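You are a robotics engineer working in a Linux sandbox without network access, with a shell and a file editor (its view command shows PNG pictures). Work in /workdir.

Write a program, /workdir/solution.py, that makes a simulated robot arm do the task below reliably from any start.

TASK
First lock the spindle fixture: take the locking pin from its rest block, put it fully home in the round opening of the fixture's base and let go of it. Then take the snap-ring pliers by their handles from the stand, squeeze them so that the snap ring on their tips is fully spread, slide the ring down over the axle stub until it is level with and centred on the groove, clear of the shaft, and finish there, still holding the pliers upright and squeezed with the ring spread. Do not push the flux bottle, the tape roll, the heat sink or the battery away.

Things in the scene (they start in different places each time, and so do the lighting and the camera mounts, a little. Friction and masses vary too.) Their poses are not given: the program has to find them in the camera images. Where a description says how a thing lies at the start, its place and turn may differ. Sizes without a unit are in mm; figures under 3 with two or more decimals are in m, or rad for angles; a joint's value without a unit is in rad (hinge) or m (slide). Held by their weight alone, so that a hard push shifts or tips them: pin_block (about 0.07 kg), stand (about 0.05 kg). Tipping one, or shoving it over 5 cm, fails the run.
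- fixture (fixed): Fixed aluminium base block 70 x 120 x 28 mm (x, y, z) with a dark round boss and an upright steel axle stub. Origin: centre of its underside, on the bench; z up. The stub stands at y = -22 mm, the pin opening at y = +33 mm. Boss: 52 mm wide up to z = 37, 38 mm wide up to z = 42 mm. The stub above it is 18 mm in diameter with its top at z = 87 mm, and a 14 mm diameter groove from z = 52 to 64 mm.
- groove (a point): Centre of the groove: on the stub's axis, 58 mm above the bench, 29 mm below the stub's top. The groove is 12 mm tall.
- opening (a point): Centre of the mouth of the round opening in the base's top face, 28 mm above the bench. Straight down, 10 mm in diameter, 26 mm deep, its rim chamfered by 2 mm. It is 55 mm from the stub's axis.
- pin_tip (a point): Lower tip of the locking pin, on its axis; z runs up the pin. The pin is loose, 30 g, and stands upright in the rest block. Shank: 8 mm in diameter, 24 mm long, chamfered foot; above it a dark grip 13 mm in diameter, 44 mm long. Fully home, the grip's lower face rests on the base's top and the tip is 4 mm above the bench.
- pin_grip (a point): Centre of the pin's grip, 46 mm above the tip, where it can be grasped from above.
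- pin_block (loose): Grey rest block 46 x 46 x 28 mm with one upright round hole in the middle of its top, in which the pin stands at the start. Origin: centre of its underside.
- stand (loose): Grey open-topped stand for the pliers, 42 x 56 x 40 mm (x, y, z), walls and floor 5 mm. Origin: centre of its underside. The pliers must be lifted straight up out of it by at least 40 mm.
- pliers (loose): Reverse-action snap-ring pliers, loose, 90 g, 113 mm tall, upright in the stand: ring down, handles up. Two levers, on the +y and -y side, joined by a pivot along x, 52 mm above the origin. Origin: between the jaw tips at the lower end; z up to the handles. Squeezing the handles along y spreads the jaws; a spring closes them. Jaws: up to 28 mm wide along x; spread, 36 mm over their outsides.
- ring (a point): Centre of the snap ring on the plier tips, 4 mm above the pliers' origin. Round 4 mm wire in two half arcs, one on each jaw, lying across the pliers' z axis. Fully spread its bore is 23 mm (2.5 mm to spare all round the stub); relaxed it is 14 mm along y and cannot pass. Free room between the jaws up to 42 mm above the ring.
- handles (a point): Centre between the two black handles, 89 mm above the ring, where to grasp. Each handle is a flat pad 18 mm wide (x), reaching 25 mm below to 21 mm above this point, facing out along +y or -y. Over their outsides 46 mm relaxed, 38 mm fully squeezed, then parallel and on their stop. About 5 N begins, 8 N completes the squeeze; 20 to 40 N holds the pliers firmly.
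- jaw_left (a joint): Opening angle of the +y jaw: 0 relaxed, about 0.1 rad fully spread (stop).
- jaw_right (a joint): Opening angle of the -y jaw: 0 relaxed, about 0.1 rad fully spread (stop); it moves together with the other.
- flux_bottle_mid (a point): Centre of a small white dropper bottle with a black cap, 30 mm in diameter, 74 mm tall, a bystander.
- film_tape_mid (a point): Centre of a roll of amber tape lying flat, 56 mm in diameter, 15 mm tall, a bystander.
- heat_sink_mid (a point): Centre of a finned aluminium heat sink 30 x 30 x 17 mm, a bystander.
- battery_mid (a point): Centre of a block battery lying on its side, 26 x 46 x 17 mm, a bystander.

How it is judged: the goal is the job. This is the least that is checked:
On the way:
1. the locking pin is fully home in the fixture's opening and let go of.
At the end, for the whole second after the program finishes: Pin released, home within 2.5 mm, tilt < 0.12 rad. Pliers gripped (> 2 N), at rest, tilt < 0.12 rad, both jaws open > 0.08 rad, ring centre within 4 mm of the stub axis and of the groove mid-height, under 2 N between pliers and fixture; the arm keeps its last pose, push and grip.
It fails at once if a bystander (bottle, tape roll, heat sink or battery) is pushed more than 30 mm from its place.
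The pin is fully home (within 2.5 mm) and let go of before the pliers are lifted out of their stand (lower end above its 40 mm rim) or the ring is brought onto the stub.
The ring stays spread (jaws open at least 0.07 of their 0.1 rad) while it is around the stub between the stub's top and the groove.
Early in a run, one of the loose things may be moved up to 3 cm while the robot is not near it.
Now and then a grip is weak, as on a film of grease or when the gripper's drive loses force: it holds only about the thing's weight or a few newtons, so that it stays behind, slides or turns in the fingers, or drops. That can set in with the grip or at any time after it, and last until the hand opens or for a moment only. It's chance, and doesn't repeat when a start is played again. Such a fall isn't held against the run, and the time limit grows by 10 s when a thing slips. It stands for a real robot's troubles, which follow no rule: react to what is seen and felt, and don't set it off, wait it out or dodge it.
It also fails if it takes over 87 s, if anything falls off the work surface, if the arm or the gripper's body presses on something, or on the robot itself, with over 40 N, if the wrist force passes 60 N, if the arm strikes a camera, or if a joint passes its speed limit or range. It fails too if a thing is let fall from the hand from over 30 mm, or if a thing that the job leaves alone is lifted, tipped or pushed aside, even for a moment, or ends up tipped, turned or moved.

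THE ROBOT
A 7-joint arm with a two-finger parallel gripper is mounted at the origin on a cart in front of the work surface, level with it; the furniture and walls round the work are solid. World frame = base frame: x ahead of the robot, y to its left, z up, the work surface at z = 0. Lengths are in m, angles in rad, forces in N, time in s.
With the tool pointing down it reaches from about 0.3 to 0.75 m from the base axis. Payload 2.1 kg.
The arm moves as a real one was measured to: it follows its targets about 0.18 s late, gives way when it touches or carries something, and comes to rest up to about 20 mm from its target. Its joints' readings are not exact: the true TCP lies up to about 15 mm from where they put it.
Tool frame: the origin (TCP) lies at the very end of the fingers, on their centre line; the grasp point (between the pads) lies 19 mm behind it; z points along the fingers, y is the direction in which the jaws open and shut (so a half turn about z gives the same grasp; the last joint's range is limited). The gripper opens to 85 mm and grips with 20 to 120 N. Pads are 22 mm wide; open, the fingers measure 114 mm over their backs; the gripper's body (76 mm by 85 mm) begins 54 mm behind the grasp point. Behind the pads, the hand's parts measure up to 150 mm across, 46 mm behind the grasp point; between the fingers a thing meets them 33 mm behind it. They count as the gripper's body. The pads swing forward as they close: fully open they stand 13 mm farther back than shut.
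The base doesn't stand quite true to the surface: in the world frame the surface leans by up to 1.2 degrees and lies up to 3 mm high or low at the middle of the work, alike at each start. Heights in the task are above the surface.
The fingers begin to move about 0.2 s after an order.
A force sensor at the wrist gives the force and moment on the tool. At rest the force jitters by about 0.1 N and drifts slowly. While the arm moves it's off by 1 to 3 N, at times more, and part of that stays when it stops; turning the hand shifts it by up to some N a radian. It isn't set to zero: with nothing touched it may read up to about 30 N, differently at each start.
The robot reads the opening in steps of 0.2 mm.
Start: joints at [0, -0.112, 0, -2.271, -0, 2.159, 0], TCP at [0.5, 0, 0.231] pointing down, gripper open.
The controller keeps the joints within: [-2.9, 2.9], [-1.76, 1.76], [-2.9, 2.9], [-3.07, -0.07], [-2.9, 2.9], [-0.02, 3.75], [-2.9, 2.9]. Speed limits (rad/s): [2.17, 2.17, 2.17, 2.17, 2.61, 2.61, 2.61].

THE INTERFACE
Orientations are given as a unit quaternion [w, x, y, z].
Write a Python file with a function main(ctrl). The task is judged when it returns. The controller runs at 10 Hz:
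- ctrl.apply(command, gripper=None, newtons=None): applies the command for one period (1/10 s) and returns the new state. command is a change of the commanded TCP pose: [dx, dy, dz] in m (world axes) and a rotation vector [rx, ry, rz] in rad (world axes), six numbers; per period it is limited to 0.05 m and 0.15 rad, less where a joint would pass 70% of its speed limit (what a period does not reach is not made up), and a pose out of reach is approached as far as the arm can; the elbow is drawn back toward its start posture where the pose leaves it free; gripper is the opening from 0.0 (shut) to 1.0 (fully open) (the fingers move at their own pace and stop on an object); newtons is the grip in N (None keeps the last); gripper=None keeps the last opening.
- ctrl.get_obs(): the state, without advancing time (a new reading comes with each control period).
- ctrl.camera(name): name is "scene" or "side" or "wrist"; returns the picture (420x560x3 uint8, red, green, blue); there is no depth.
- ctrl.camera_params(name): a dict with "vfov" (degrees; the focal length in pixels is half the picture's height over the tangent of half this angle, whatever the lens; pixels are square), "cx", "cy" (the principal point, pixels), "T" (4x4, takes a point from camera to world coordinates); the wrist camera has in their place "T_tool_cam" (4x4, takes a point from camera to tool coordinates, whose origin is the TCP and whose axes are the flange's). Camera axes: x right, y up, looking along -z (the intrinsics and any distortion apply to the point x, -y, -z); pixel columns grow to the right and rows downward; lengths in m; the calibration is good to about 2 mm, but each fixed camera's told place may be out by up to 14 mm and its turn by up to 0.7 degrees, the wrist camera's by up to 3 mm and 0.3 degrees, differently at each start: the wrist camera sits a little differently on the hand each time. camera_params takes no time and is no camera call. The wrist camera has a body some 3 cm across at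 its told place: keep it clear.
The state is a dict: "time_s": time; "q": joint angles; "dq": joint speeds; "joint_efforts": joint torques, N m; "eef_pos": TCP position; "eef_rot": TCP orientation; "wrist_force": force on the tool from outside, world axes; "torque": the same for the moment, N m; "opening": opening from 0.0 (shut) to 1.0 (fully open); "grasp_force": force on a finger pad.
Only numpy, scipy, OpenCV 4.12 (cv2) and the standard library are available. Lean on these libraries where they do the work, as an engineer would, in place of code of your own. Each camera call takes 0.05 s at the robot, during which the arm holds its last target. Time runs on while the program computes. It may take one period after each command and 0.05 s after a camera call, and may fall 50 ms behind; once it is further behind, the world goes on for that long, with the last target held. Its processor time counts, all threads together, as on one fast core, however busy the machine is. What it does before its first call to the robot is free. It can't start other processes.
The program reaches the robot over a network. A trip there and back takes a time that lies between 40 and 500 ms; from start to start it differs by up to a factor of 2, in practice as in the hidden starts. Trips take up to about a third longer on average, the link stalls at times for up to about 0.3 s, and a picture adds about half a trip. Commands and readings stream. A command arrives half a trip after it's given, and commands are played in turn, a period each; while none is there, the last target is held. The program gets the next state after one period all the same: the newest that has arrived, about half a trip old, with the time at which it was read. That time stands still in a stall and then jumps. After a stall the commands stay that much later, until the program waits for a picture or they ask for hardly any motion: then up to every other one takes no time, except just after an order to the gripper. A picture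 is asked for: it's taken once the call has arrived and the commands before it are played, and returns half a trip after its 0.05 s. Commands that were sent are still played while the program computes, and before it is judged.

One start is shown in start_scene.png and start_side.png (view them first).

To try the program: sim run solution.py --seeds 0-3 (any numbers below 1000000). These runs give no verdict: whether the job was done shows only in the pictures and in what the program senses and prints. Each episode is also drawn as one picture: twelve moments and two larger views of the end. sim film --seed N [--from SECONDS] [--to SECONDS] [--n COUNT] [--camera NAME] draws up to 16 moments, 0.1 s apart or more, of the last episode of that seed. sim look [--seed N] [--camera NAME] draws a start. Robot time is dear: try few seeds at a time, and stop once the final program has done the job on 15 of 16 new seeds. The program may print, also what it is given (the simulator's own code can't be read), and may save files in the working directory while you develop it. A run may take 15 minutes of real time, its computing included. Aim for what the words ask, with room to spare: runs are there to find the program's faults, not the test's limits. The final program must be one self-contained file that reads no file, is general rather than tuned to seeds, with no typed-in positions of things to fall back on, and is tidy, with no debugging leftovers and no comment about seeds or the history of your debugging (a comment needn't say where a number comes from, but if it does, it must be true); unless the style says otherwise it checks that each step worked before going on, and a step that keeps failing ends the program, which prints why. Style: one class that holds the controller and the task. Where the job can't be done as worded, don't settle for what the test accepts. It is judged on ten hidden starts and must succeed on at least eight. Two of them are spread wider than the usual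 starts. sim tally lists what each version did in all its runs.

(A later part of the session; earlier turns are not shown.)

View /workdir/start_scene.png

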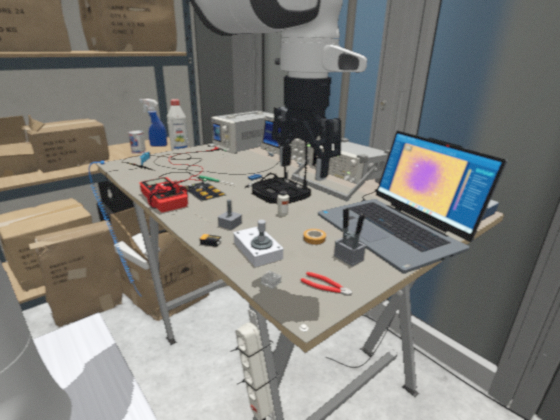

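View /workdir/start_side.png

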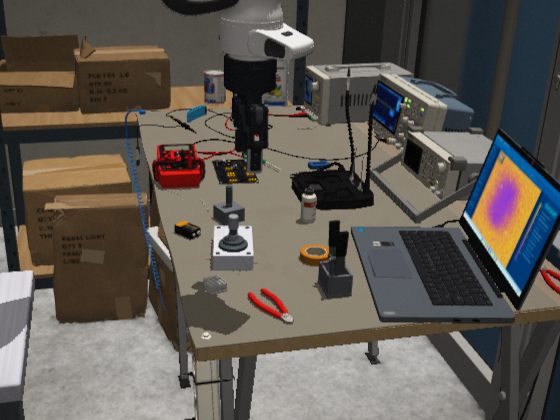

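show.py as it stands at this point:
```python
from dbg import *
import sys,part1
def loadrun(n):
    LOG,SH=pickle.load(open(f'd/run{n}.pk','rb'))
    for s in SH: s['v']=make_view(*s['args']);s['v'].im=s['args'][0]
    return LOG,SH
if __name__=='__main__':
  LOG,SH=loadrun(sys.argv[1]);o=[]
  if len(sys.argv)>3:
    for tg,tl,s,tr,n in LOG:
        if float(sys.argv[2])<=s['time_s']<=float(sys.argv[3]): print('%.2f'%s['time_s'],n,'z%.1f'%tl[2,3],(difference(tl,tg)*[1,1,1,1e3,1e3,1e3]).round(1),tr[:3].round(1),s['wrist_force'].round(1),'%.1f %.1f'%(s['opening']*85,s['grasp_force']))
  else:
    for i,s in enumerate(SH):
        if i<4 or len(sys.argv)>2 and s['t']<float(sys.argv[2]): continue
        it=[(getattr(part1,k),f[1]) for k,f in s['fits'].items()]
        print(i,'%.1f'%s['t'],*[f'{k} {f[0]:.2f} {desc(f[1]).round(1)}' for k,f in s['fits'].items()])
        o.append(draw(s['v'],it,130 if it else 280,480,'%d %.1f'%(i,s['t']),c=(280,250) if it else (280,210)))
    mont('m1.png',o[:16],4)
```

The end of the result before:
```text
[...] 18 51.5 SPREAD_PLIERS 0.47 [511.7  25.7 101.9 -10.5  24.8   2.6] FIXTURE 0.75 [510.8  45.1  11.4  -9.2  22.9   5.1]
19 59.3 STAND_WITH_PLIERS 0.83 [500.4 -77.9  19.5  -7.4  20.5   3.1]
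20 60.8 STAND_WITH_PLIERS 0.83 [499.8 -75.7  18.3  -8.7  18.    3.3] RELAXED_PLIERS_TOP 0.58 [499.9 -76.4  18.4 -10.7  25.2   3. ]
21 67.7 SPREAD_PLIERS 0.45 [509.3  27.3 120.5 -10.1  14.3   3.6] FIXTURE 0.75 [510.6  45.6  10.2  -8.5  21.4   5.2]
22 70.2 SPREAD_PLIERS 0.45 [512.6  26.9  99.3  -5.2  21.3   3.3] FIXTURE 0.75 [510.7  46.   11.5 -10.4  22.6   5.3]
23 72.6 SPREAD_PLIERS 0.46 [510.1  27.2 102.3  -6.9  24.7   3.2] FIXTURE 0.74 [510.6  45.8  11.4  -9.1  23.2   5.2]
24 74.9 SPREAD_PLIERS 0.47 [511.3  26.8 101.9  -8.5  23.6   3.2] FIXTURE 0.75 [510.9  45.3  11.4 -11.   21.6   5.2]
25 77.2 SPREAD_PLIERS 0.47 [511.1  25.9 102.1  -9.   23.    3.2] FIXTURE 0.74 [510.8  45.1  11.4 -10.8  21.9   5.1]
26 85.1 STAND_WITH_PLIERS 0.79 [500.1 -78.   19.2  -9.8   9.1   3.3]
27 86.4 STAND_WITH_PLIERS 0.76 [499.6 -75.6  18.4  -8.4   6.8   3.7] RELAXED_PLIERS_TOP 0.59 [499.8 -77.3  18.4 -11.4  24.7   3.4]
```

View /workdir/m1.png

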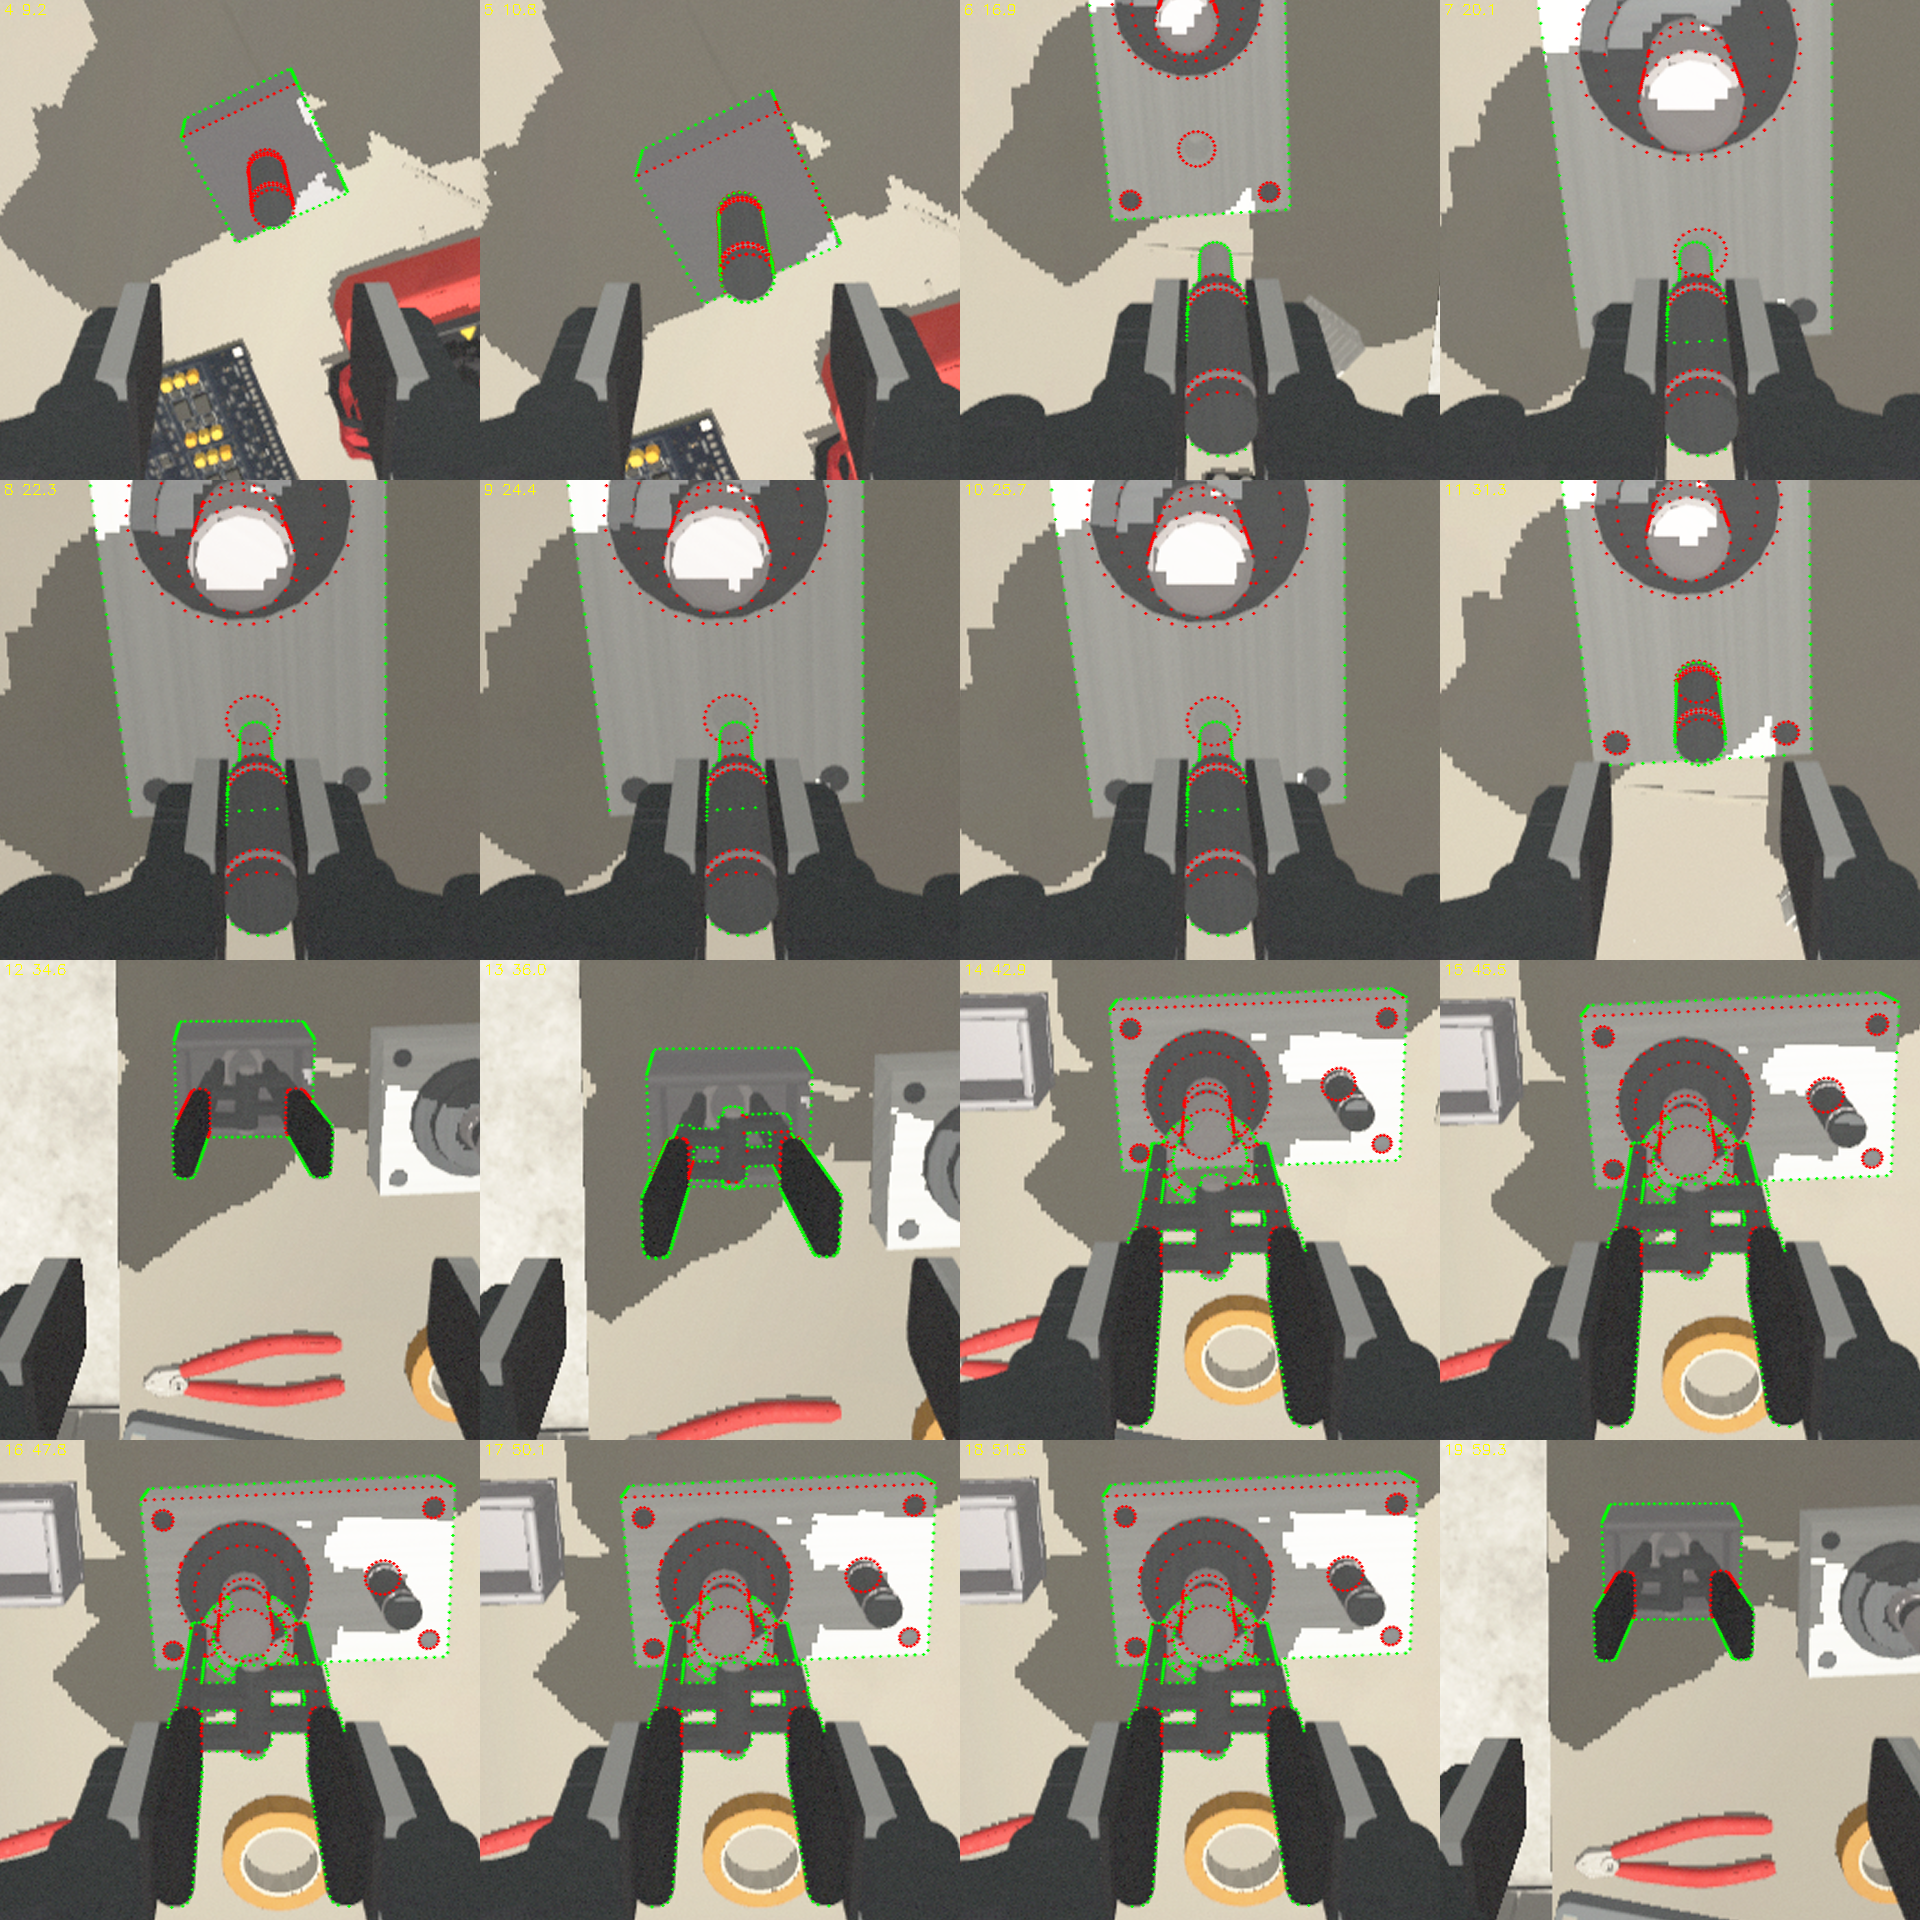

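```bash
cd /workdir; python3 show.py 3 25.7 29.8;  python3 show.py 3 36 40.5; python3 show.py 3 42 50.2; python3 - <<'E'
from show import *
LOG,SH=loadrun(3)
for i in (6,14,21):print(desc(SH[i]['held']))
for l in LOG:
    if 45.5<l[2]['time_s']<47.8: print('%.2f'%l[2]['time_s'],l[2]['q']*1e3,l[2]['joint_efforts'])
E
```

```text
25.76 insert_pin/move z80.3 [ 1.2 -1.   1.7  1.9  2.9 -0.8] [1.1 0.1 0.7] [2.5 0.2 0.5] 11.9 35.1
25.88 insert_pin/move z80.3 [ 1.1 -0.8  2.8  1.9  2.9 -0.6] [1.1 0.1 0.7] [ 2.2  0.  -0.3] 11.9 35.1
25.96 insert_pin/move z80.3 [ 1.  -0.7  4.5  1.7  3.  -0.6] [1.1 0.1 0.7] [ 2.3 -0.4 -0.3] 11.9 35.1
26.07 insert_pin/move z80.6 [ 1.3 -1.   6.8  1.7  2.8 -1.5] [1.1 0.1 0.7] [ 2.6 -0.3  0.1] 11.9 35.1
26.18 insert_pin/move z79.3 [ 1.2 -0.4  8.1  1.8  1.3 -0.6] [1.1 0.1 0.7] [3.  0.4 0. ] 11.9 35.1
26.27 insert_pin/move z78.4 [ 0.7 -0.3  9.8  1.5  2.8 -0.6] [1.1 0.1 0.7] [2.6 0.1 0.4] 11.9 35.1
26.38 insert_pin/move z76.7 [ 1.   0.2 11.1  1.8  0.2 -0. ] [1.1 0.1 0.7] [ 3.  -0.4 -0. ] 11.9 35.1
26.48 insert_pin/move z74.7 [ 0.2 -0.1 12.   1.3  3.2 -0.5] [1.1 0.1 0.7] [ 2.3 -0.2 -0.1] 11.9 35.1
26.57 insert_pin/move z72.6 [ 0.8  0.3 12.8  1.7 -0.1  0. ] [1.1 0.1 0.7] [ 2.1 -0.2  0.4] 11.9 35.1
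26.68 insert_pin/move z69.8 [-0.3 -0.1 12.7  1.1  3.8 -0.5] [1.1 0.1 0.7] [ 2.3 -0.2 -0.4] 11.9 35.1
26.77 insert_pin/move z67.8 [ 0.3  0.8 13.2  1.9  0.8  0.5] [1.1 0.1 0.7] [1.8 1.1 0.7] 11.9 35.3
26.88 insert_pin/move z64.8 [-0.9  1.  12.3  1.5  4.8  0.8] [1.1 0.1 0.7] [2.4 1.4 0.2] 11.9 35.2
26.98 insert_pin/move z62.0 [-0.   1.7 11.1  2.4  0.6  1.8] [1.1 0.1 0.7] [1.7 0.3 0.1] 11.9 35.1
27.07 insert_pin/move z58.5 [-1.1  1.   8.7  2.   5.2  0.8] [1.1 0.1 0.7] [2.3 3.1 0.2] 11.9 35.2
27.17 insert_pin/move z56.6 [-0.1  1.9  7.1  2.8  0.8  2.4] [1.1 0.1 0.7] [1.3 0.6 0.6] 11.9 35.2
27.27 lock_spindle/insert_pin z53.8 [-0.9  1.2  5.   2.6  4.2  1.2] [1.1 0.1 0.7] [1.7 3.4 0.4] 11.9 35.2
27.37 lock_spindle/insert_pin z52.9 [-0.3  1.8  4.7  3.2  1.4  2.6] [1.1 0.1 0.7] [2.6 0.4 0.5] 11.9 35.1
27.48 lock_spindle/insert_pin z51.8 [-0.6  1.3  4.1  3.3  2.8  1.5] [1.1 0.1 0.7] [1.2 3.1 0.3] 11.9 35.1
27.57 lock_spindle/insert_pin z50.9 [-0.5  1.8  3.8  3.3  1.9  2.7] [1.1 0.1 0.7] [ 2.7  0.2 -0.9] 11.9 35.1
27.68 lock_spindle/insert_pin z50.4 [-0.5  1.4  4.   3.5  2.7  1.8] [1.1 0.1 0.7] [1.3 2.4 0. ] 11.9 35.1
27.77 lock_spindle/insert_pin z49.7 [-0.4  1.8  3.9  3.5  1.9  2.8] [1.1 0.1 0.7] [ 2.  -0.1 -0.2] 11.9 35.1
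27.88 lock_spindle/insert_pin z49.2 [-0.5  1.4  4.   3.8  3.   1.8] [1.1 0.1 0.7] [ 1.3  2.4 -0.6] 11.9 35.1
27.98 lock_spindle/insert_pin z48.4 [-0.4  1.8  3.8  3.8  2.2  2.8] [1.1 0.1 0.7] [ 2.5 -0.1 -0.3] 11.9 35.1
28.07 lock_spindle/insert_pin z47.8 [-0.5  1.4  3.8  3.8  3.2  1.9] [1.1 0.1 0.7] [ 0.9  2.7 -0.3] 11.9 35.1
28.17 lock_spindle/insert_pin z47.3 [-0.4  1.8  3.9  3.9  2.4  2.9] [1.1 0.1 0.7] [ 2.4  0.5 -0.1] 11.9 35.1
28.27 lock_spindle/insert_pin z46.6 [-0.5  1.4  3.8  4.   3.3  2.2] [1.1 0.1 0.7] [ 1.   2.6 -0.1] 11.9 35.1
28.38 lock_spindle/insert_pin z45.9 [-0.4  1.8  3.7  4.   2.5  3.1] [1.1 0.1 0.7] [2.2 0.4 0.2] 11.9 35.1
28.47 lock_spindle/insert_pin z46.0 [-0.3  1.6  4.3  4.1  2.7  2.7] [1.1 0.1 0.7] [ 1.   2.3 -0.6] 11.9 35.2
28.56 lock_spindle/insert_pin z45.7 [-0.2  1.9  4.7  4.1  2.3  3.2] [1.1 0.1 0.7] [0.1 0.6 6.2] 11.9 35.7
28.68 lock_spindle/insert_pin z45.9 [-0.2  1.8  5.4  4.1  2.7  2.9] [1.1 0.1 0.7] [0.9 2.1 0.3] 11.9 35.3
28.77 lock_spindle/insert_pin z45.7 [-0.2  2.   5.8  3.9  2.3  3.6] [1.1 0.1 0.7] [-0.   0.1  6.9] 11.9 35.8
28.88 lock_spindle/insert_pin z45.9 [-0.1  1.8  6.6  4.   2.5  3.1] [1.1 0.1 0.7] [0.6 2.2 1.2] 11.9 35.4
28.98 lock_spindle/insert_pin z45.6 [-0.2  2.   7.   3.8  2.1  3.7] [1.1 0.1 0.7] [-0.9 -0.1  8.2] 11.9 36.0
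29.07 insert_pin/move z45.8 [-0.1  1.8  4.2  3.9  2.3  3.3] [1.1 0.1 0.7] [0.3 2.2 1.7] 11.9 35.5
29.18 insert_pin/move z45.6 [-0.2  2.   1.   3.7  1.9  3.8] [1.1 0.1 0.7] [-1.3 -0.3  9.6] 11.9 36.1
29.27 lock_spindle/release z45.8 [-0.1  1.9  1.2  3.8  2.1  3.5] [1.1 0.1 0.7] [0.4 2.1 2.5] 11.9 35.5
29.38 lock_spindle/release z45.7 [-0.3  2.   1.1  3.9  2.5  3.8] [1.1 0.1 0.7] [2.3 0.  4.5] 11.9 35.6
29.48 lock_spindle/release z46.4 [-0.8  1.2  1.8  3.3  5.7  2.5] [1.1 0.1 0.7] [ 1.8  3.6 -1. ] 11.9 35.1
29.57 lock_spindle/release z46.2 [-0.9  1.7  1.6  3.4  5.5  3.6] [1.1 0.1 0.7] [ 2.1  0.7 -0.2] 11.9 35.1
29.68 lock_spindle/release z46.5 [-0.4  0.9  1.9  3.4  5.1  1.9] [1.1 0.1 0.7] [2.9 0.2 0.4] 25.3 0.0
29.77 lock_spindle/release z46.3 [-0.1  0.4  1.7  3.3  4.4  1.2] [1.1 0.1 0.7] [ 2.7  0.2 -0.2] 35.9 0.0
36.25 go/move z154.0 [ 0.2  0.1  1.9 -2.  -1.1  2.4] [0.8 0.1 0.7] [3.6 0.2 0.3] 69.9 0.0
36.34 go/move z154.0 [ 0.2 -0.3  7.5  0.3 -0.   2.4] [0.8 0.1 0.7] [3.3 0.2 0.2] 69.9 0.0
36.45 go/move z154.0 [ 0.2 -0.5 15.8  3.6  1.4  3.2] [0.8 0.1 0.7] [ 3.5 -0.4  0.3] 69.9 0.0
36.54 go/move z153.0 [ 1.1  0.1 24.6  6.2 -0.9  4.1] [0.7 0.  0.7] [ 4.  -0.2  0.6] 69.9 0.0
36.64 go/move z151.7 [ 0.9  0.1 33.6 10.4  1.4  5.2] [0.7 0.  0.7] [3.2 0.2 0.8] 69.9 0.0
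36.75 go/move z147.8 [ 1.7 -1.5 39.5  7.  -3.2  1.7] [0.7 0.  0.7] [ 3.9 -0.6  1.1] 69.9 0.0
36.85 go/move z140.1 [-0.3 -0.8 40.   9.8  4.   3.1] [0.7 0.  0.7] [ 2.5  0.4 -0.3] 69.9 0.0
36.95 go/move z132.2 [ 0.8 -1.9 37.8  5.6 -0.2  1.1] [0.7 0.  0.7] [ 4.6 -0.5  1.2] 69.9 0.0
37.05 go/move z120.8 [-0.2 -0.7 28.6  4.1  2.3  2.2] [0.7 0.  0.7] [ 3.  -0.3 -0.4] 69.9 0.0
37.13 take_pliers/settle z113.1 [ 0.1 -1.  20.8  0.4  0.6  1.2] [0.7 0.  0.7] [ 4.6 -0.6  1.5] 69.9 0.0
37.24 take_pliers/settle z102.0 [-0.5 -0.3  9.7 -3.8  1.4  0.8] [0.7 0.  0.7] [ 4.   1.8 -1.4] 69.9 0.0
37.35 take_pliers/settle z96.2 [ 0.1 -0.5  3.9 -5.3 -0.4  0.2] [0.7 0.  0.7] [ 4.4 -0.2  1.1] 69.9 0.0
37.45 take_pliers/settle z93.1 [-0.3  0.1  0.9 -4.2  1.1  0.5] [ 0.8 -0.   0.8] [3.4 0.4 0.3] 69.9 0.0
37.53 take_pliers/settle z93.2 [-0.3 -0.5  0.9 -3.9  0.6 -0.8] [0.8 0.1 0.8] [ 3.8 -0.6  0.5] 69.9 0.0
37.65 take_pliers/settle z93.6 [ 0.1  0.   1.3 -3.4 -0.5 -0.1] [0.8 0.  0.7] [4.2 0.2 0.7] 69.9 0.0
37.73 take_pliers/settle z93.7 [ 0.3 -0.5  1.4 -3.3 -1.2 -1.2] [0.7 0.1 0.4] [ 3.9 -0.7  0.6] 69.9 0.0
37.84 take_pliers/settle z93.8 [ 0.5  0.1  1.5 -2.9 -1.4 -0.2] [0.6 0.1 0.1] [3.3 0.5 0.1] 69.9 0.0
37.93 take_pliers/settle z94.0 [ 0.6 -0.5  1.7 -2.8 -2.  -1.2] [ 0.5  0.2 -0.1] [ 3.8 -0.2  0.4] 69.9 0.0
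38.04 take_pliers/settle z94.0 [ 0.7  0.1  1.7 -2.5 -2.  -0.1] [ 0.4  0.1 -0.3] [3.6 0.7 0.2] 69.9 0.0
38.14 take_pliers/settle z94.0 [ 0.7 -0.3  1.7 -2.5 -2.4 -1. ] [ 0.3  0.2 -0.5] [ 3.8 -0.5  0.1] 69.9 0.0
38.25 take_pliers/settle z94.0 [ 0.7  0.1  1.8 -2.2 -2.3 -0.2] [ 0.2  0.1 -0.8] [3.6 0.2 0.7] 69.9 0.0
38.35 take_pliers/settle z93.8 [ 0.6 -0.2  1.5 -2.2 -2.5 -0.7] [ 0.2  0.1 -0.9] [3.6 0.1 0.2] 69.9 0.0
38.45 take_pliers/settle z93.8 [ 0.6  0.2  1.5 -1.9 -2.2 -0.2] [ 0.1  0.1 -1.1] [3.3 0.5 0.4] 69.9 0.0
38.54 take_pliers/settle z93.6 [ 0.5 -0.2  1.3 -1.9 -2.4 -0.8] [ 0.1  0.1 -1.2] [ 4.1 -0.8  0.7] 69.9 0.0
38.63 take_pliers/settle z93.3 [ 0.4  0.3  1.1 -1.7 -2.1  0.3] [ 0.1  0.  -1.3] [3.6 0.4 0.2] 69.9 0.0
38.75 take_pliers/settle z93.1 [ 0.3 -0.1  0.9 -1.7 -2.4 -0.4] [ 0.1  0.1 -1.4] [ 3.6 -0.1 -0. ] 69.9 0.0
38.85 take_pliers/settle z93.1 [ 0.2  0.2  0.9 -1.5 -2.2  0.1] [ 0.   0.  -1.5] [3.6 0.2 0.2] 69.9 0.0
38.95 take_pliers/grip z92.8 [ 0.1 -0.1  0.5 -1.6 -2.4 -0.3] [ 0.   0.  -1.5] [ 3.2 -0.2  0.5] 69.9 0.0
39.05 take_pliers/grip z92.9 [ 0.1  0.2  0.6 -1.4 -2.3  0.2] [ 0.   0.  -1.5] [3.7 0.2 0.6] 69.9 0.0
39.13 take_pliers/grip z92.7 [ 0.1 -0.3  0.5 -1.4 -2.4 -0.6] [ 0.   0.  -1.5] [ 4.2 -0.4  1.2] 69.9 0.0
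39.25 take_pliers/grip z92.6 [ 0.   0.1  0.4 -1.3 -2.3  0.3] [ 0.   0.  -1.5] [3.8 0.6 0.6] 69.9 0.0
39.35 take_pliers/grip z92.3 [-0.1 -0.2  0.1 -1.4 -2.5 -0. ] [ 0.   0.  -1.5] [ 4.1 -0.5  0.2] 58.3 0.0
39.44 take_pliers/grip z93.1 [ 0.7 -0.   0.9 -1.5 -4.3  0.5] [ 0.   0.  -1.5] [ 4.4 -1.3  3.1] 44.7 5.1
39.55 take_pliers/grip z94.8 [ 1.9 -0.9  2.5 -2.3 -8.1 -0.5] [ 0.   0.  -1.5] [ 2.9 -0.6  5.1] 36.3 38.2
39.65 take_pliers/move z95.0 [ 1.7 -1.1  1.2 -2.1 -7.4 -0.8] [-0.5  0.3 -2. ] [ 3.7  0.6 -0.1] 36.3 37.7
39.75 take_pliers/move z94.8 [ 1.7 -1.4 -3.1 -2.5 -7.7 -0.4] [-1.   0.6 -2.1] [ 2.7 -1.1  5.8] 36.3 38.3
39.85 take_pliers/move z95.0 [ 1.6 -1.7 -8.9 -2.4 -7.1 -0.6] [-1.2  0.8 -2.1] [ 3.3  0.  -0.6] 36.3 37.7
39.95 take_pliers/move z94.8 [  1.4  -1.7 -16.2  -2.3  -6.4  -0.3] [-1.3  0.9 -2.1] [ 3.3 -1.   3.8] 36.3 38.1
40.05 take_pliers/move z95.5 [  0.3  -1.4 -22.9  -1.5  -1.7   0.1] [-1.2  0.9 -2.1] [ 3.2  0.4 -1.1] 36.3 37.7
40.15 take_pliers/move z97.2 [  0.   -1.1 -28.4  -1.4  -0.5   0.9] [-1.2  0.9 -2.1] [ 2.9 -0.6 -0.8] 36.3 37.7
40.24 take_pliers/move z99.4 [ -0.6  -0.2 -32.1  -0.5   3.3   2.2] [-1.2  0.9 -2.1] [ 3.1  1.3 -2.5] 36.3 37.7
40.35 take_pliers/move z106.6 [  0.2  -0.2 -29.1  -1.2   0.8   2.2] [-1.2  0.9 -2.1] [ 4.  -0.3 -0.6] 36.3 37.7
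40.45 take_pliers/move z113.6 [ -0.4   0.4 -23.6  -0.6   3.2   2.3] [-1.2  0.9 -2.1] [ 3.6  0.4 -1.4] 36.3 37.7
42.03 place_ring/settle z201.8 [ -5.9   1.8   0.5  -4.4 -10.8  13.5] [-1.2  0.9 -2.1] [ 3.3  1.9 -0.8] 36.3 37.7
42.15 place_ring/settle z202.0 [-5.6  1.4  0.7 -3.6 -9.3 10.6] [-0.9  0.9 -2.2] [ 4.2  0.7 -0.2] 36.3 37.7
42.25 place_ring/settle z200.5 [-6.   0.6 -0.7 -3.2 -5.5  8.7] [ 0.2  0.8 -2. ] [ 3.4  0.3 -1.3] 36.3 37.7
42.35 place_ring/settle z200.2 [-5.8 -0.2 -1.1 -3.  -5.2  6.6] [ 1.2  0.8 -1.8] [ 3.5  0.2 -0.4] 36.3 37.7
42.44 place_ring/settle z199.4 [-6.  -0.4 -1.8 -2.8 -3.1  6.1] [ 2.   0.9 -1.4] [ 3.1  0.5 -1.2] 36.3 37.7
42.53 look/hold z199.8 [-5.5 -1.  -1.5 -2.7 -3.8  4.6] [ 2.   0.9 -1.4] [ 3.7 -0.7  0.3] 36.3 37.7
43.01 line_up/move z198.6 [-3.2  0.2  3.  -2.7 -3.   5.6] [ 2.8  0.9 -1.3] [ 3.2  0.  -0.9] 36.3 37.7
43.11 line_up/move z199.0 [-1.   0.  13.9 -4.3 -3.8  4.7] [ 3.   1.  -1.3] [ 3.8 -0.3 -0.8] 36.3 37.7
43.21 line_up/move z199.1 [ 0.1  0.1 19.6 -5.1 -3.9  4.4] [ 3.1  1.  -1.3] [ 3.7 -0.2  0. ] 36.3 37.7
43.31 line_up/settle z196.2 [ 1.7  1.4 16.7 -4.1 -7.9  6. ] [ 3.1  0.9 -1.3] [3.7 0.5 0.3] 36.3 37.7
43.41 line_up/settle z191.0 [ 1.2  1.1 11.5 -3.  -1.7  5. ] [ 3.1  0.9 -1.3] [ 3.5 -0.6 -0.5] 36.3 37.7
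43.51 line_up/settle z184.7 [ 2.6 -0.   5.2 -1.5 -5.2  2.6] [ 3.   0.9 -1.3] [ 4.  -0.5 -0.6] 36.3 37.7
43.60 line_up/settle z179.2 [ 1.5 -0.4 -0.3 -0.9  0.7  1.8] [ 3.   1.  -1.3] [ 3.9  0.  -1.8] 36.3 37.7
43.71 line_up/settle z178.1 [ 1.5 -0.7 -1.3 -0.8  1.1  1.2] [ 2.9  1.1 -1.3] [ 3.4 -0.5 -0.8] 36.3 37.7
43.80 line_up/settle z178.2 [ 1.6 -0.2 -1.3 -0.7  1.   2. ] [ 2.6  1.1 -1.2] [ 3.1  0.3 -0.8] 36.3 37.7
43.91 line_up/settle z177.7 [ 1.6 -0.2 -1.8 -0.7  0.8  2. ] [ 2.4  1.1 -0.7] [ 3.5  0.2 -1. ] 36.3 37.7
44.00 line_up/settle z177.9 [ 1.7  0.1 -1.6 -0.6  0.6  2.5] [ 2.1  1.1 -0.4] [ 3.3  0.1 -0.4] 36.3 37.7
44.11 line_up/settle z177.5 [ 1.7 -0.1 -2.  -0.6  0.4  2.2] [ 1.9  1.1 -0.1] [ 4.1  0.  -1. ] 36.3 37.7
44.20 line_up/settle z177.7 [ 1.7  0.2 -1.8 -0.6  0.4  2.7] [1.7 1.  0.1] [ 3.   0.5 -1. ] 36.3 37.7
44.30 line_up/settle z177.5 [ 1.7 -0.  -2.  -0.6  0.2  2.2] [1.5 1.1 0.3] [ 4.  -0.2 -0.7] 36.3 37.7
44.41 line_up/settle z177.9 [ 1.7  0.2 -1.6 -0.6  0.1  2.6] [1.3 1.  0.5] [ 3.6  0.2 -0.6] 36.3 37.7
44.51 line_up/settle z177.7 [ 1.6  0.  -1.8 -0.6  0.1  2.2] [1.1 1.1 0.7] [ 3.8  0.  -1. ] 36.3 37.7
44.61 line_up/settle z178.1 [ 1.7  0.2 -1.3 -0.6  0.   2.4] [0.9 1.  0.9] [ 3.4  0.1 -0.3] 36.3 37.7
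44.71 line_up/settle z178.0 [ 1.5 -0.  -1.5 -0.7 -0.   2.1] [0.7 1.1 1.1] [ 4.  -0.6 -1.1] 36.3 37.7
44.81 line_up/settle z178.4 [ 1.5  0.1 -1.1 -0.7  0.1  2.3] [0.6 1.  1.1] [ 4.3  0.1 -0.7] 36.3 37.7
44.91 line_up/settle z178.2 [ 1.3 -0.  -1.2 -0.7 -0.   2.1] [0.4 1.1 1.3] [ 3.6 -0.1 -0.7] 36.3 37.7
45.00 line_up/settle z178.6 [ 1.2  0.2 -0.9 -0.7  0.2  2.5] [0.3 1.  1.4] [ 3.3  0.5 -0.9] 36.3 37.7
45.11 look/hold z178.6 [ 1.  -0.  -0.9 -0.8 -0.   2. ] [0.3 1.  1.4] [ 3.9 -0.3 -1.3] 36.3 37.7
45.55 line_up/move z178.2 [ 0.9  0.2 -3.2  0.4  5.7  3.9] [0.3 0.8 1.6] [ 3.8 -0.2 -0.5] 36.3 37.7
45.64 line_up/settle z178.2 [ 0.9 -0.3 -3.3  0.4  5.8  2.9] [0.3 0.7 1.7] [ 3.3 -0.  -0.6] 36.3 37.7
45.75 line_up/settle z178.2 [ 0.9 -0.4 -3.2  0.5  5.8  2.5] [0.2 0.7 1.9] [ 3.5 -0.2 -0.6] 36.3 37.7
45.85 line_up/settle z177.4 [ 1.   0.6 -4.1 -2.1  2.7  0.8] [0.1 0.6 2.3] [ 4.1 -0.1 -0.8] 36.3 37.7
45.94 line_up/settle z178.2 [ 1.   1.1 -3.3 -2.1  2.4  1.4] [-0.   0.4  2.6] [ 3.3  0.4 -0.6] 36.3 37.7
46.05 line_up/settle z179.2 [ 1.3  0.5 -2.3 -2.1  0.3  0.4] [-0.2  0.4  2.7] [ 3.5 -0.1 -1. ] 36.3 37.7
46.15 line_up/settle z180.1 [ 1.3 -0.1 -1.4 -2.1  0.2 -0.9] [-0.4  0.6  2.8] [ 3.4 -0.1 -0.6] 36.3 37.7
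46.25 line_up/settle z180.4 [ 1.2 -0.3 -1.1 -2.1 -0.4 -1.2] [-0.6  0.7  2.8] [ 2.8  0.2 -1. ] 36.3 37.7
46.34 line_up/settle z181.1 [ 1.1 -0.5 -0.4 -2.1 -0.1 -1.4] [-0.7  0.8  2.8] [ 3.4  0.4 -0.6] 36.3 37.7
46.44 line_up/settle z181.4 [ 1.  -0.6 -0.1 -2.1 -0.7 -1.7] [-0.8  1.   2.7] [ 3.3 -0.2 -1. ] 36.3 37.7
46.55 line_up/settle z182.0 [ 0.9 -0.6  0.5 -2.2 -0.6 -1.6] [-0.9  1.   2.6] [ 3.4 -0.1 -0.7] 36.3 37.7
46.65 line_up/settle z181.8 [ 0.5 -0.4  0.3 -2.2 -0.6 -1.1] [-0.9  1.1  2.5] [ 3.2 -0.3 -0.7] 36.3 37.7
46.75 line_up/settle z182.2 [ 0.3 -0.1  0.7 -2.2 -0.2 -0.6] [-0.9  1.1  2.4] [ 3.4  0.1 -0. ] 36.3 37.7
46.84 line_up/settle z182.2 [ 0.2 -0.2  0.7 -2.2 -0.6 -0.8] [-0.9  1.1  2.3] [ 3.8 -0.3 -0.6] 36.3 37.7
46.95 line_up/settle z182.5 [-0.1 -0.1  1.  -2.2 -0.2 -0.5] [-0.9  1.1  2.1] [ 3.6 -0.3 -0.8] 36.3 37.7
47.05 line_up/settle z182.3 [-0.3 -0.1  0.8 -2.1 -0.2 -0.5] [-0.8  1.1  2. ] [ 4.1 -0.1 -0.7] 36.3 37.7
47.15 line_up/settle z182.6 [-0.4  0.   1.1 -2.1 -0.  -0.4] [-0.7  1.2  1.9] [ 4.1 -0.3 -1. ] 36.3 37.7
47.25 line_up/settle z182.3 [-0.7 -0.   0.9 -2.1 -0.1 -0.5] [-0.6  1.2  1.8] [ 3.9 -0.1 -0.5] 36.3 37.7
47.35 line_up/settle z182.6 [-0.8  0.   1.1 -2.   0.1 -0.4] [-0.4  1.2  1.6] [ 3.7  0.1 -0.5] 36.3 37.7
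47.43 look/hold z182.5 [-0.8 -0.2  1.  -2.  -0.1 -0.7] [-0.4  1.2  1.6] [ 3.8  0.  -0.7] 36.3 37.7
47.88 line_up/move z181.5 [-1.2  1.1 -0.6 -0.9  4.8  1.5] [-0.   1.   1.6] [ 3.9  0.1 -0.9] 36.3 37.7
47.99 line_up/settle z181.4 [-1.2  1.  -0.6 -0.9  4.8  1.2] [0.3 0.9 1.6] [ 3.8  0.1 -0.9] 36.3 37.7
48.09 line_up/settle z181.4 [-1.3  1.  -0.7 -0.9  4.9  1.2] [0.5 0.8 1.7] [ 3.9 -0.  -0.9] 36.3 37.7
48.19 line_up/settle z180.4 [-0.7  1.3 -1.7 -2.6 -0.2  1.9] [0.5 0.6 2. ] [ 4.4  0.3 -1.1] 36.3 37.7
48.27 line_up/settle z180.7 [-0.8  0.9 -1.4 -2.4  0.2  1.2] [0.5 0.6 2.2] [ 3.6  0.5 -1.1] 36.3 37.7
48.38 line_up/settle z181.3 [-0.4 -0.1 -0.7 -2.4 -0.6 -1. ] [0.5 0.8 2.2] [ 4.   0.3 -0.6] 36.3 37.7
48.49 line_up/settle z182.0 [-0.3 -0.3 -0.1 -2.3 -0.7 -1.3] [0.5 0.9 2.1] [ 3.8  0.3 -0.6] 36.3 37.7
48.59 line_up/settle z181.9 [-0.3 -0.4 -0.2 -2.3 -0.7 -1.4] [0.5 1.  2.1] [ 3.4 -0.  -1.1] 36.3 37.7
48.69 line_up/settle z182.5 [-0.1 -0.4  0.4 -2.2 -0.8 -1.6] [0.5 1.1 1.9] [ 3.3 -0.  -0.5] 36.3 37.7
48.79 line_up/settle z182.4 [-0.1 -0.4  0.3 -2.2 -0.8 -1.5] [0.5 1.1 1.9] [ 3.6  0.3 -1. ] 36.3 37.7
48.89 line_up/settle z182.9 [-0.  -0.3  0.8 -2.2 -0.8 -1.3] [0.5 1.2 1.7] [ 3.6  0.2 -0.4] 36.3 37.7
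48.99 line_up/settle z182.6 [-0.1 -0.2  0.5 -2.2 -0.7 -1. ] [0.5 1.2 1.7] [ 4.1 -0.5 -1.2] 36.3 37.7
49.09 line_up/settle z183.1 [-0.  -0.1  1.  -2.1 -0.7 -1. ] [0.5 1.2 1.5] [ 3.4 -0.3 -0.7] 36.3 37.7
49.19 line_up/settle z182.7 [-0.2  0.   0.6 -2.1 -0.6 -0.6] [0.5 1.2 1.5] [ 4.3 -0.  -0.6] 36.3 37.7
49.27 line_up/settle z182.9 [-0.2  0.1  0.8 -2.  -0.4 -0.4] [0.6 1.2 1.4] [ 3.7  0.5 -0.7] 36.3 37.7
49.38 line_up/settle z182.7 [-0.2  0.1  0.7 -2.  -0.6 -0.5] [0.6 1.2 1.3] [4.3 0.1 0.1] 36.3 37.7
49.49 line_up/settle z183.0 [-0.2  0.1  0.9 -1.9 -0.5 -0.5] [0.6 1.2 1.2] [ 3.6  0.  -0.3] 36.3 37.7
49.59 line_up/settle z182.6 [-0.3  0.2  0.5 -1.9 -0.4 -0.3] [0.6 1.2 1.1] [ 4.   0.  -0.9] 36.3 37.7
49.69 line_up/settle z182.9 [-0.2  0.1  0.9 -1.8 -0.5 -0.5] [0.7 1.2 1. ] [ 3.5  0.  -0.2] 36.3 37.7
49.79 look/hold z182.5 [-0.3  0.2  0.4 -1.8 -0.3 -0.2] [0.7 1.2 1. ] [ 3.9  0.3 -0.7] 36.3 37.7
[-1.19  0.04 32.21  6.56 -9.71 -0.16]
[-2.47 -1.23 76.47  8.01  2.62 -0.03]
[-2.49 -0.21 76.41  7.74  2.62  0.1 ]
45.55 [   -2.35   -14.03    64.27 -2308.97   -23.22  2307.2     29.04] [  0.59 -30.57  -0.4   23.09   0.5    2.61   0.02]
45.64 [   -2.37   -14.      63.3  -2308.99   -23.22  2307.19    29.07] [  0.65 -30.56  -0.31  23.08   0.46   2.61   0.04]
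45.75 [   -2.29   -14.02    62.88 -2308.98   -23.2   2307.21    29.05] [  1.25 -30.23   0.33  21.92  -0.14   3.06   0.45]
45.85 [    0.81   -14.07    62.91 -2312.32   -27.23  2313.3     36.67] [  0.24 -31.76  -0.64  23.12   0.09   2.87   0.27]
45.94 [    3.16   -15.56    61.42 -2311.92   -27.06  2311.65    36.76] [  0.27 -31.12  -0.67  23.46   0.78   2.24  -0.25]
46.05 [    3.47   -17.53    60.04 -2311.92   -27.08  2311.79    36.76] [  0.53 -30.63  -0.53  23.     0.33   2.7    0.07]
46.15 [    4.06   -19.29    58.18 -2311.36   -26.94  2309.55    36.64] [  0.83 -30.34  -0.07  23.     0.62   2.23  -0.19]
46.25 [    4.7    -20.28    57.19 -2311.92   -26.94  2309.74    36.61] [  0.58 -30.42  -0.41  22.97   0.32   2.72   0.06]
46.34 [    5.61   -21.55    56.05 -2311.35   -26.88  2307.64    36.51] [  0.53 -30.67  -0.44  23.35   0.8    2.24  -0.28]
46.44 [    6.23   -22.58    55.14 -2311.98   -26.86  2307.81    36.5 ] [  0.79 -29.88  -0.1   22.6    0.17   2.85   0.13]
46.55 [    7.37   -23.98    54.08 -2311.75   -26.81  2306.04    36.39] [  0.76 -30.11  -0.14  22.96   0.61   2.3   -0.21]
46.65 [    8.42   -24.46    53.55 -2313.05   -26.82  2306.86    36.38] [  0.67 -29.83  -0.13  22.76   0.21   2.92   0.16]
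46.75 [    9.65   -25.43    52.81 -2312.98   -26.69  2305.48    36.34] [  0.46 -30.4   -0.48  23.26   0.77   2.24  -0.28]
46.84 [   10.14   -26.01    52.13 -2313.7    -26.72  2305.96    36.33] [  0.95 -29.24   0.16  22.23   0.     2.99   0.26]
46.95 [   11.22   -26.9     51.38 -2313.84   -26.6   2304.84    36.27] [  0.49 -30.28  -0.43  23.2    0.79   2.24  -0.23]
47.05 [   11.94   -27.29    50.68 -2314.95   -26.59  2305.56    36.31] [  0.72 -29.55  -0.08  22.68   0.17   2.96   0.19]
47.15 [   12.76   -28.03    49.99 -2314.86   -26.48  2304.57    36.24] [  0.48 -30.17  -0.42  23.21   0.81   2.24  -0.25]
47.25 [   13.41   -28.3     49.25 -2315.94   -26.48  2305.41    36.25] [  0.7  -29.38  -0.07  22.67   0.18   2.99   0.18]
47.35 [   14.22   -28.91    48.57 -2315.84   -26.37  2304.55    36.23] [  0.44 -30.06  -0.4   23.2    0.78   2.28  -0.22]
47.43 [   14.57   -28.96    47.88 -2316.42   -26.41  2305.25    36.19] [  1.27 -28.39   0.56  21.8   -0.17   3.08   0.31]
```

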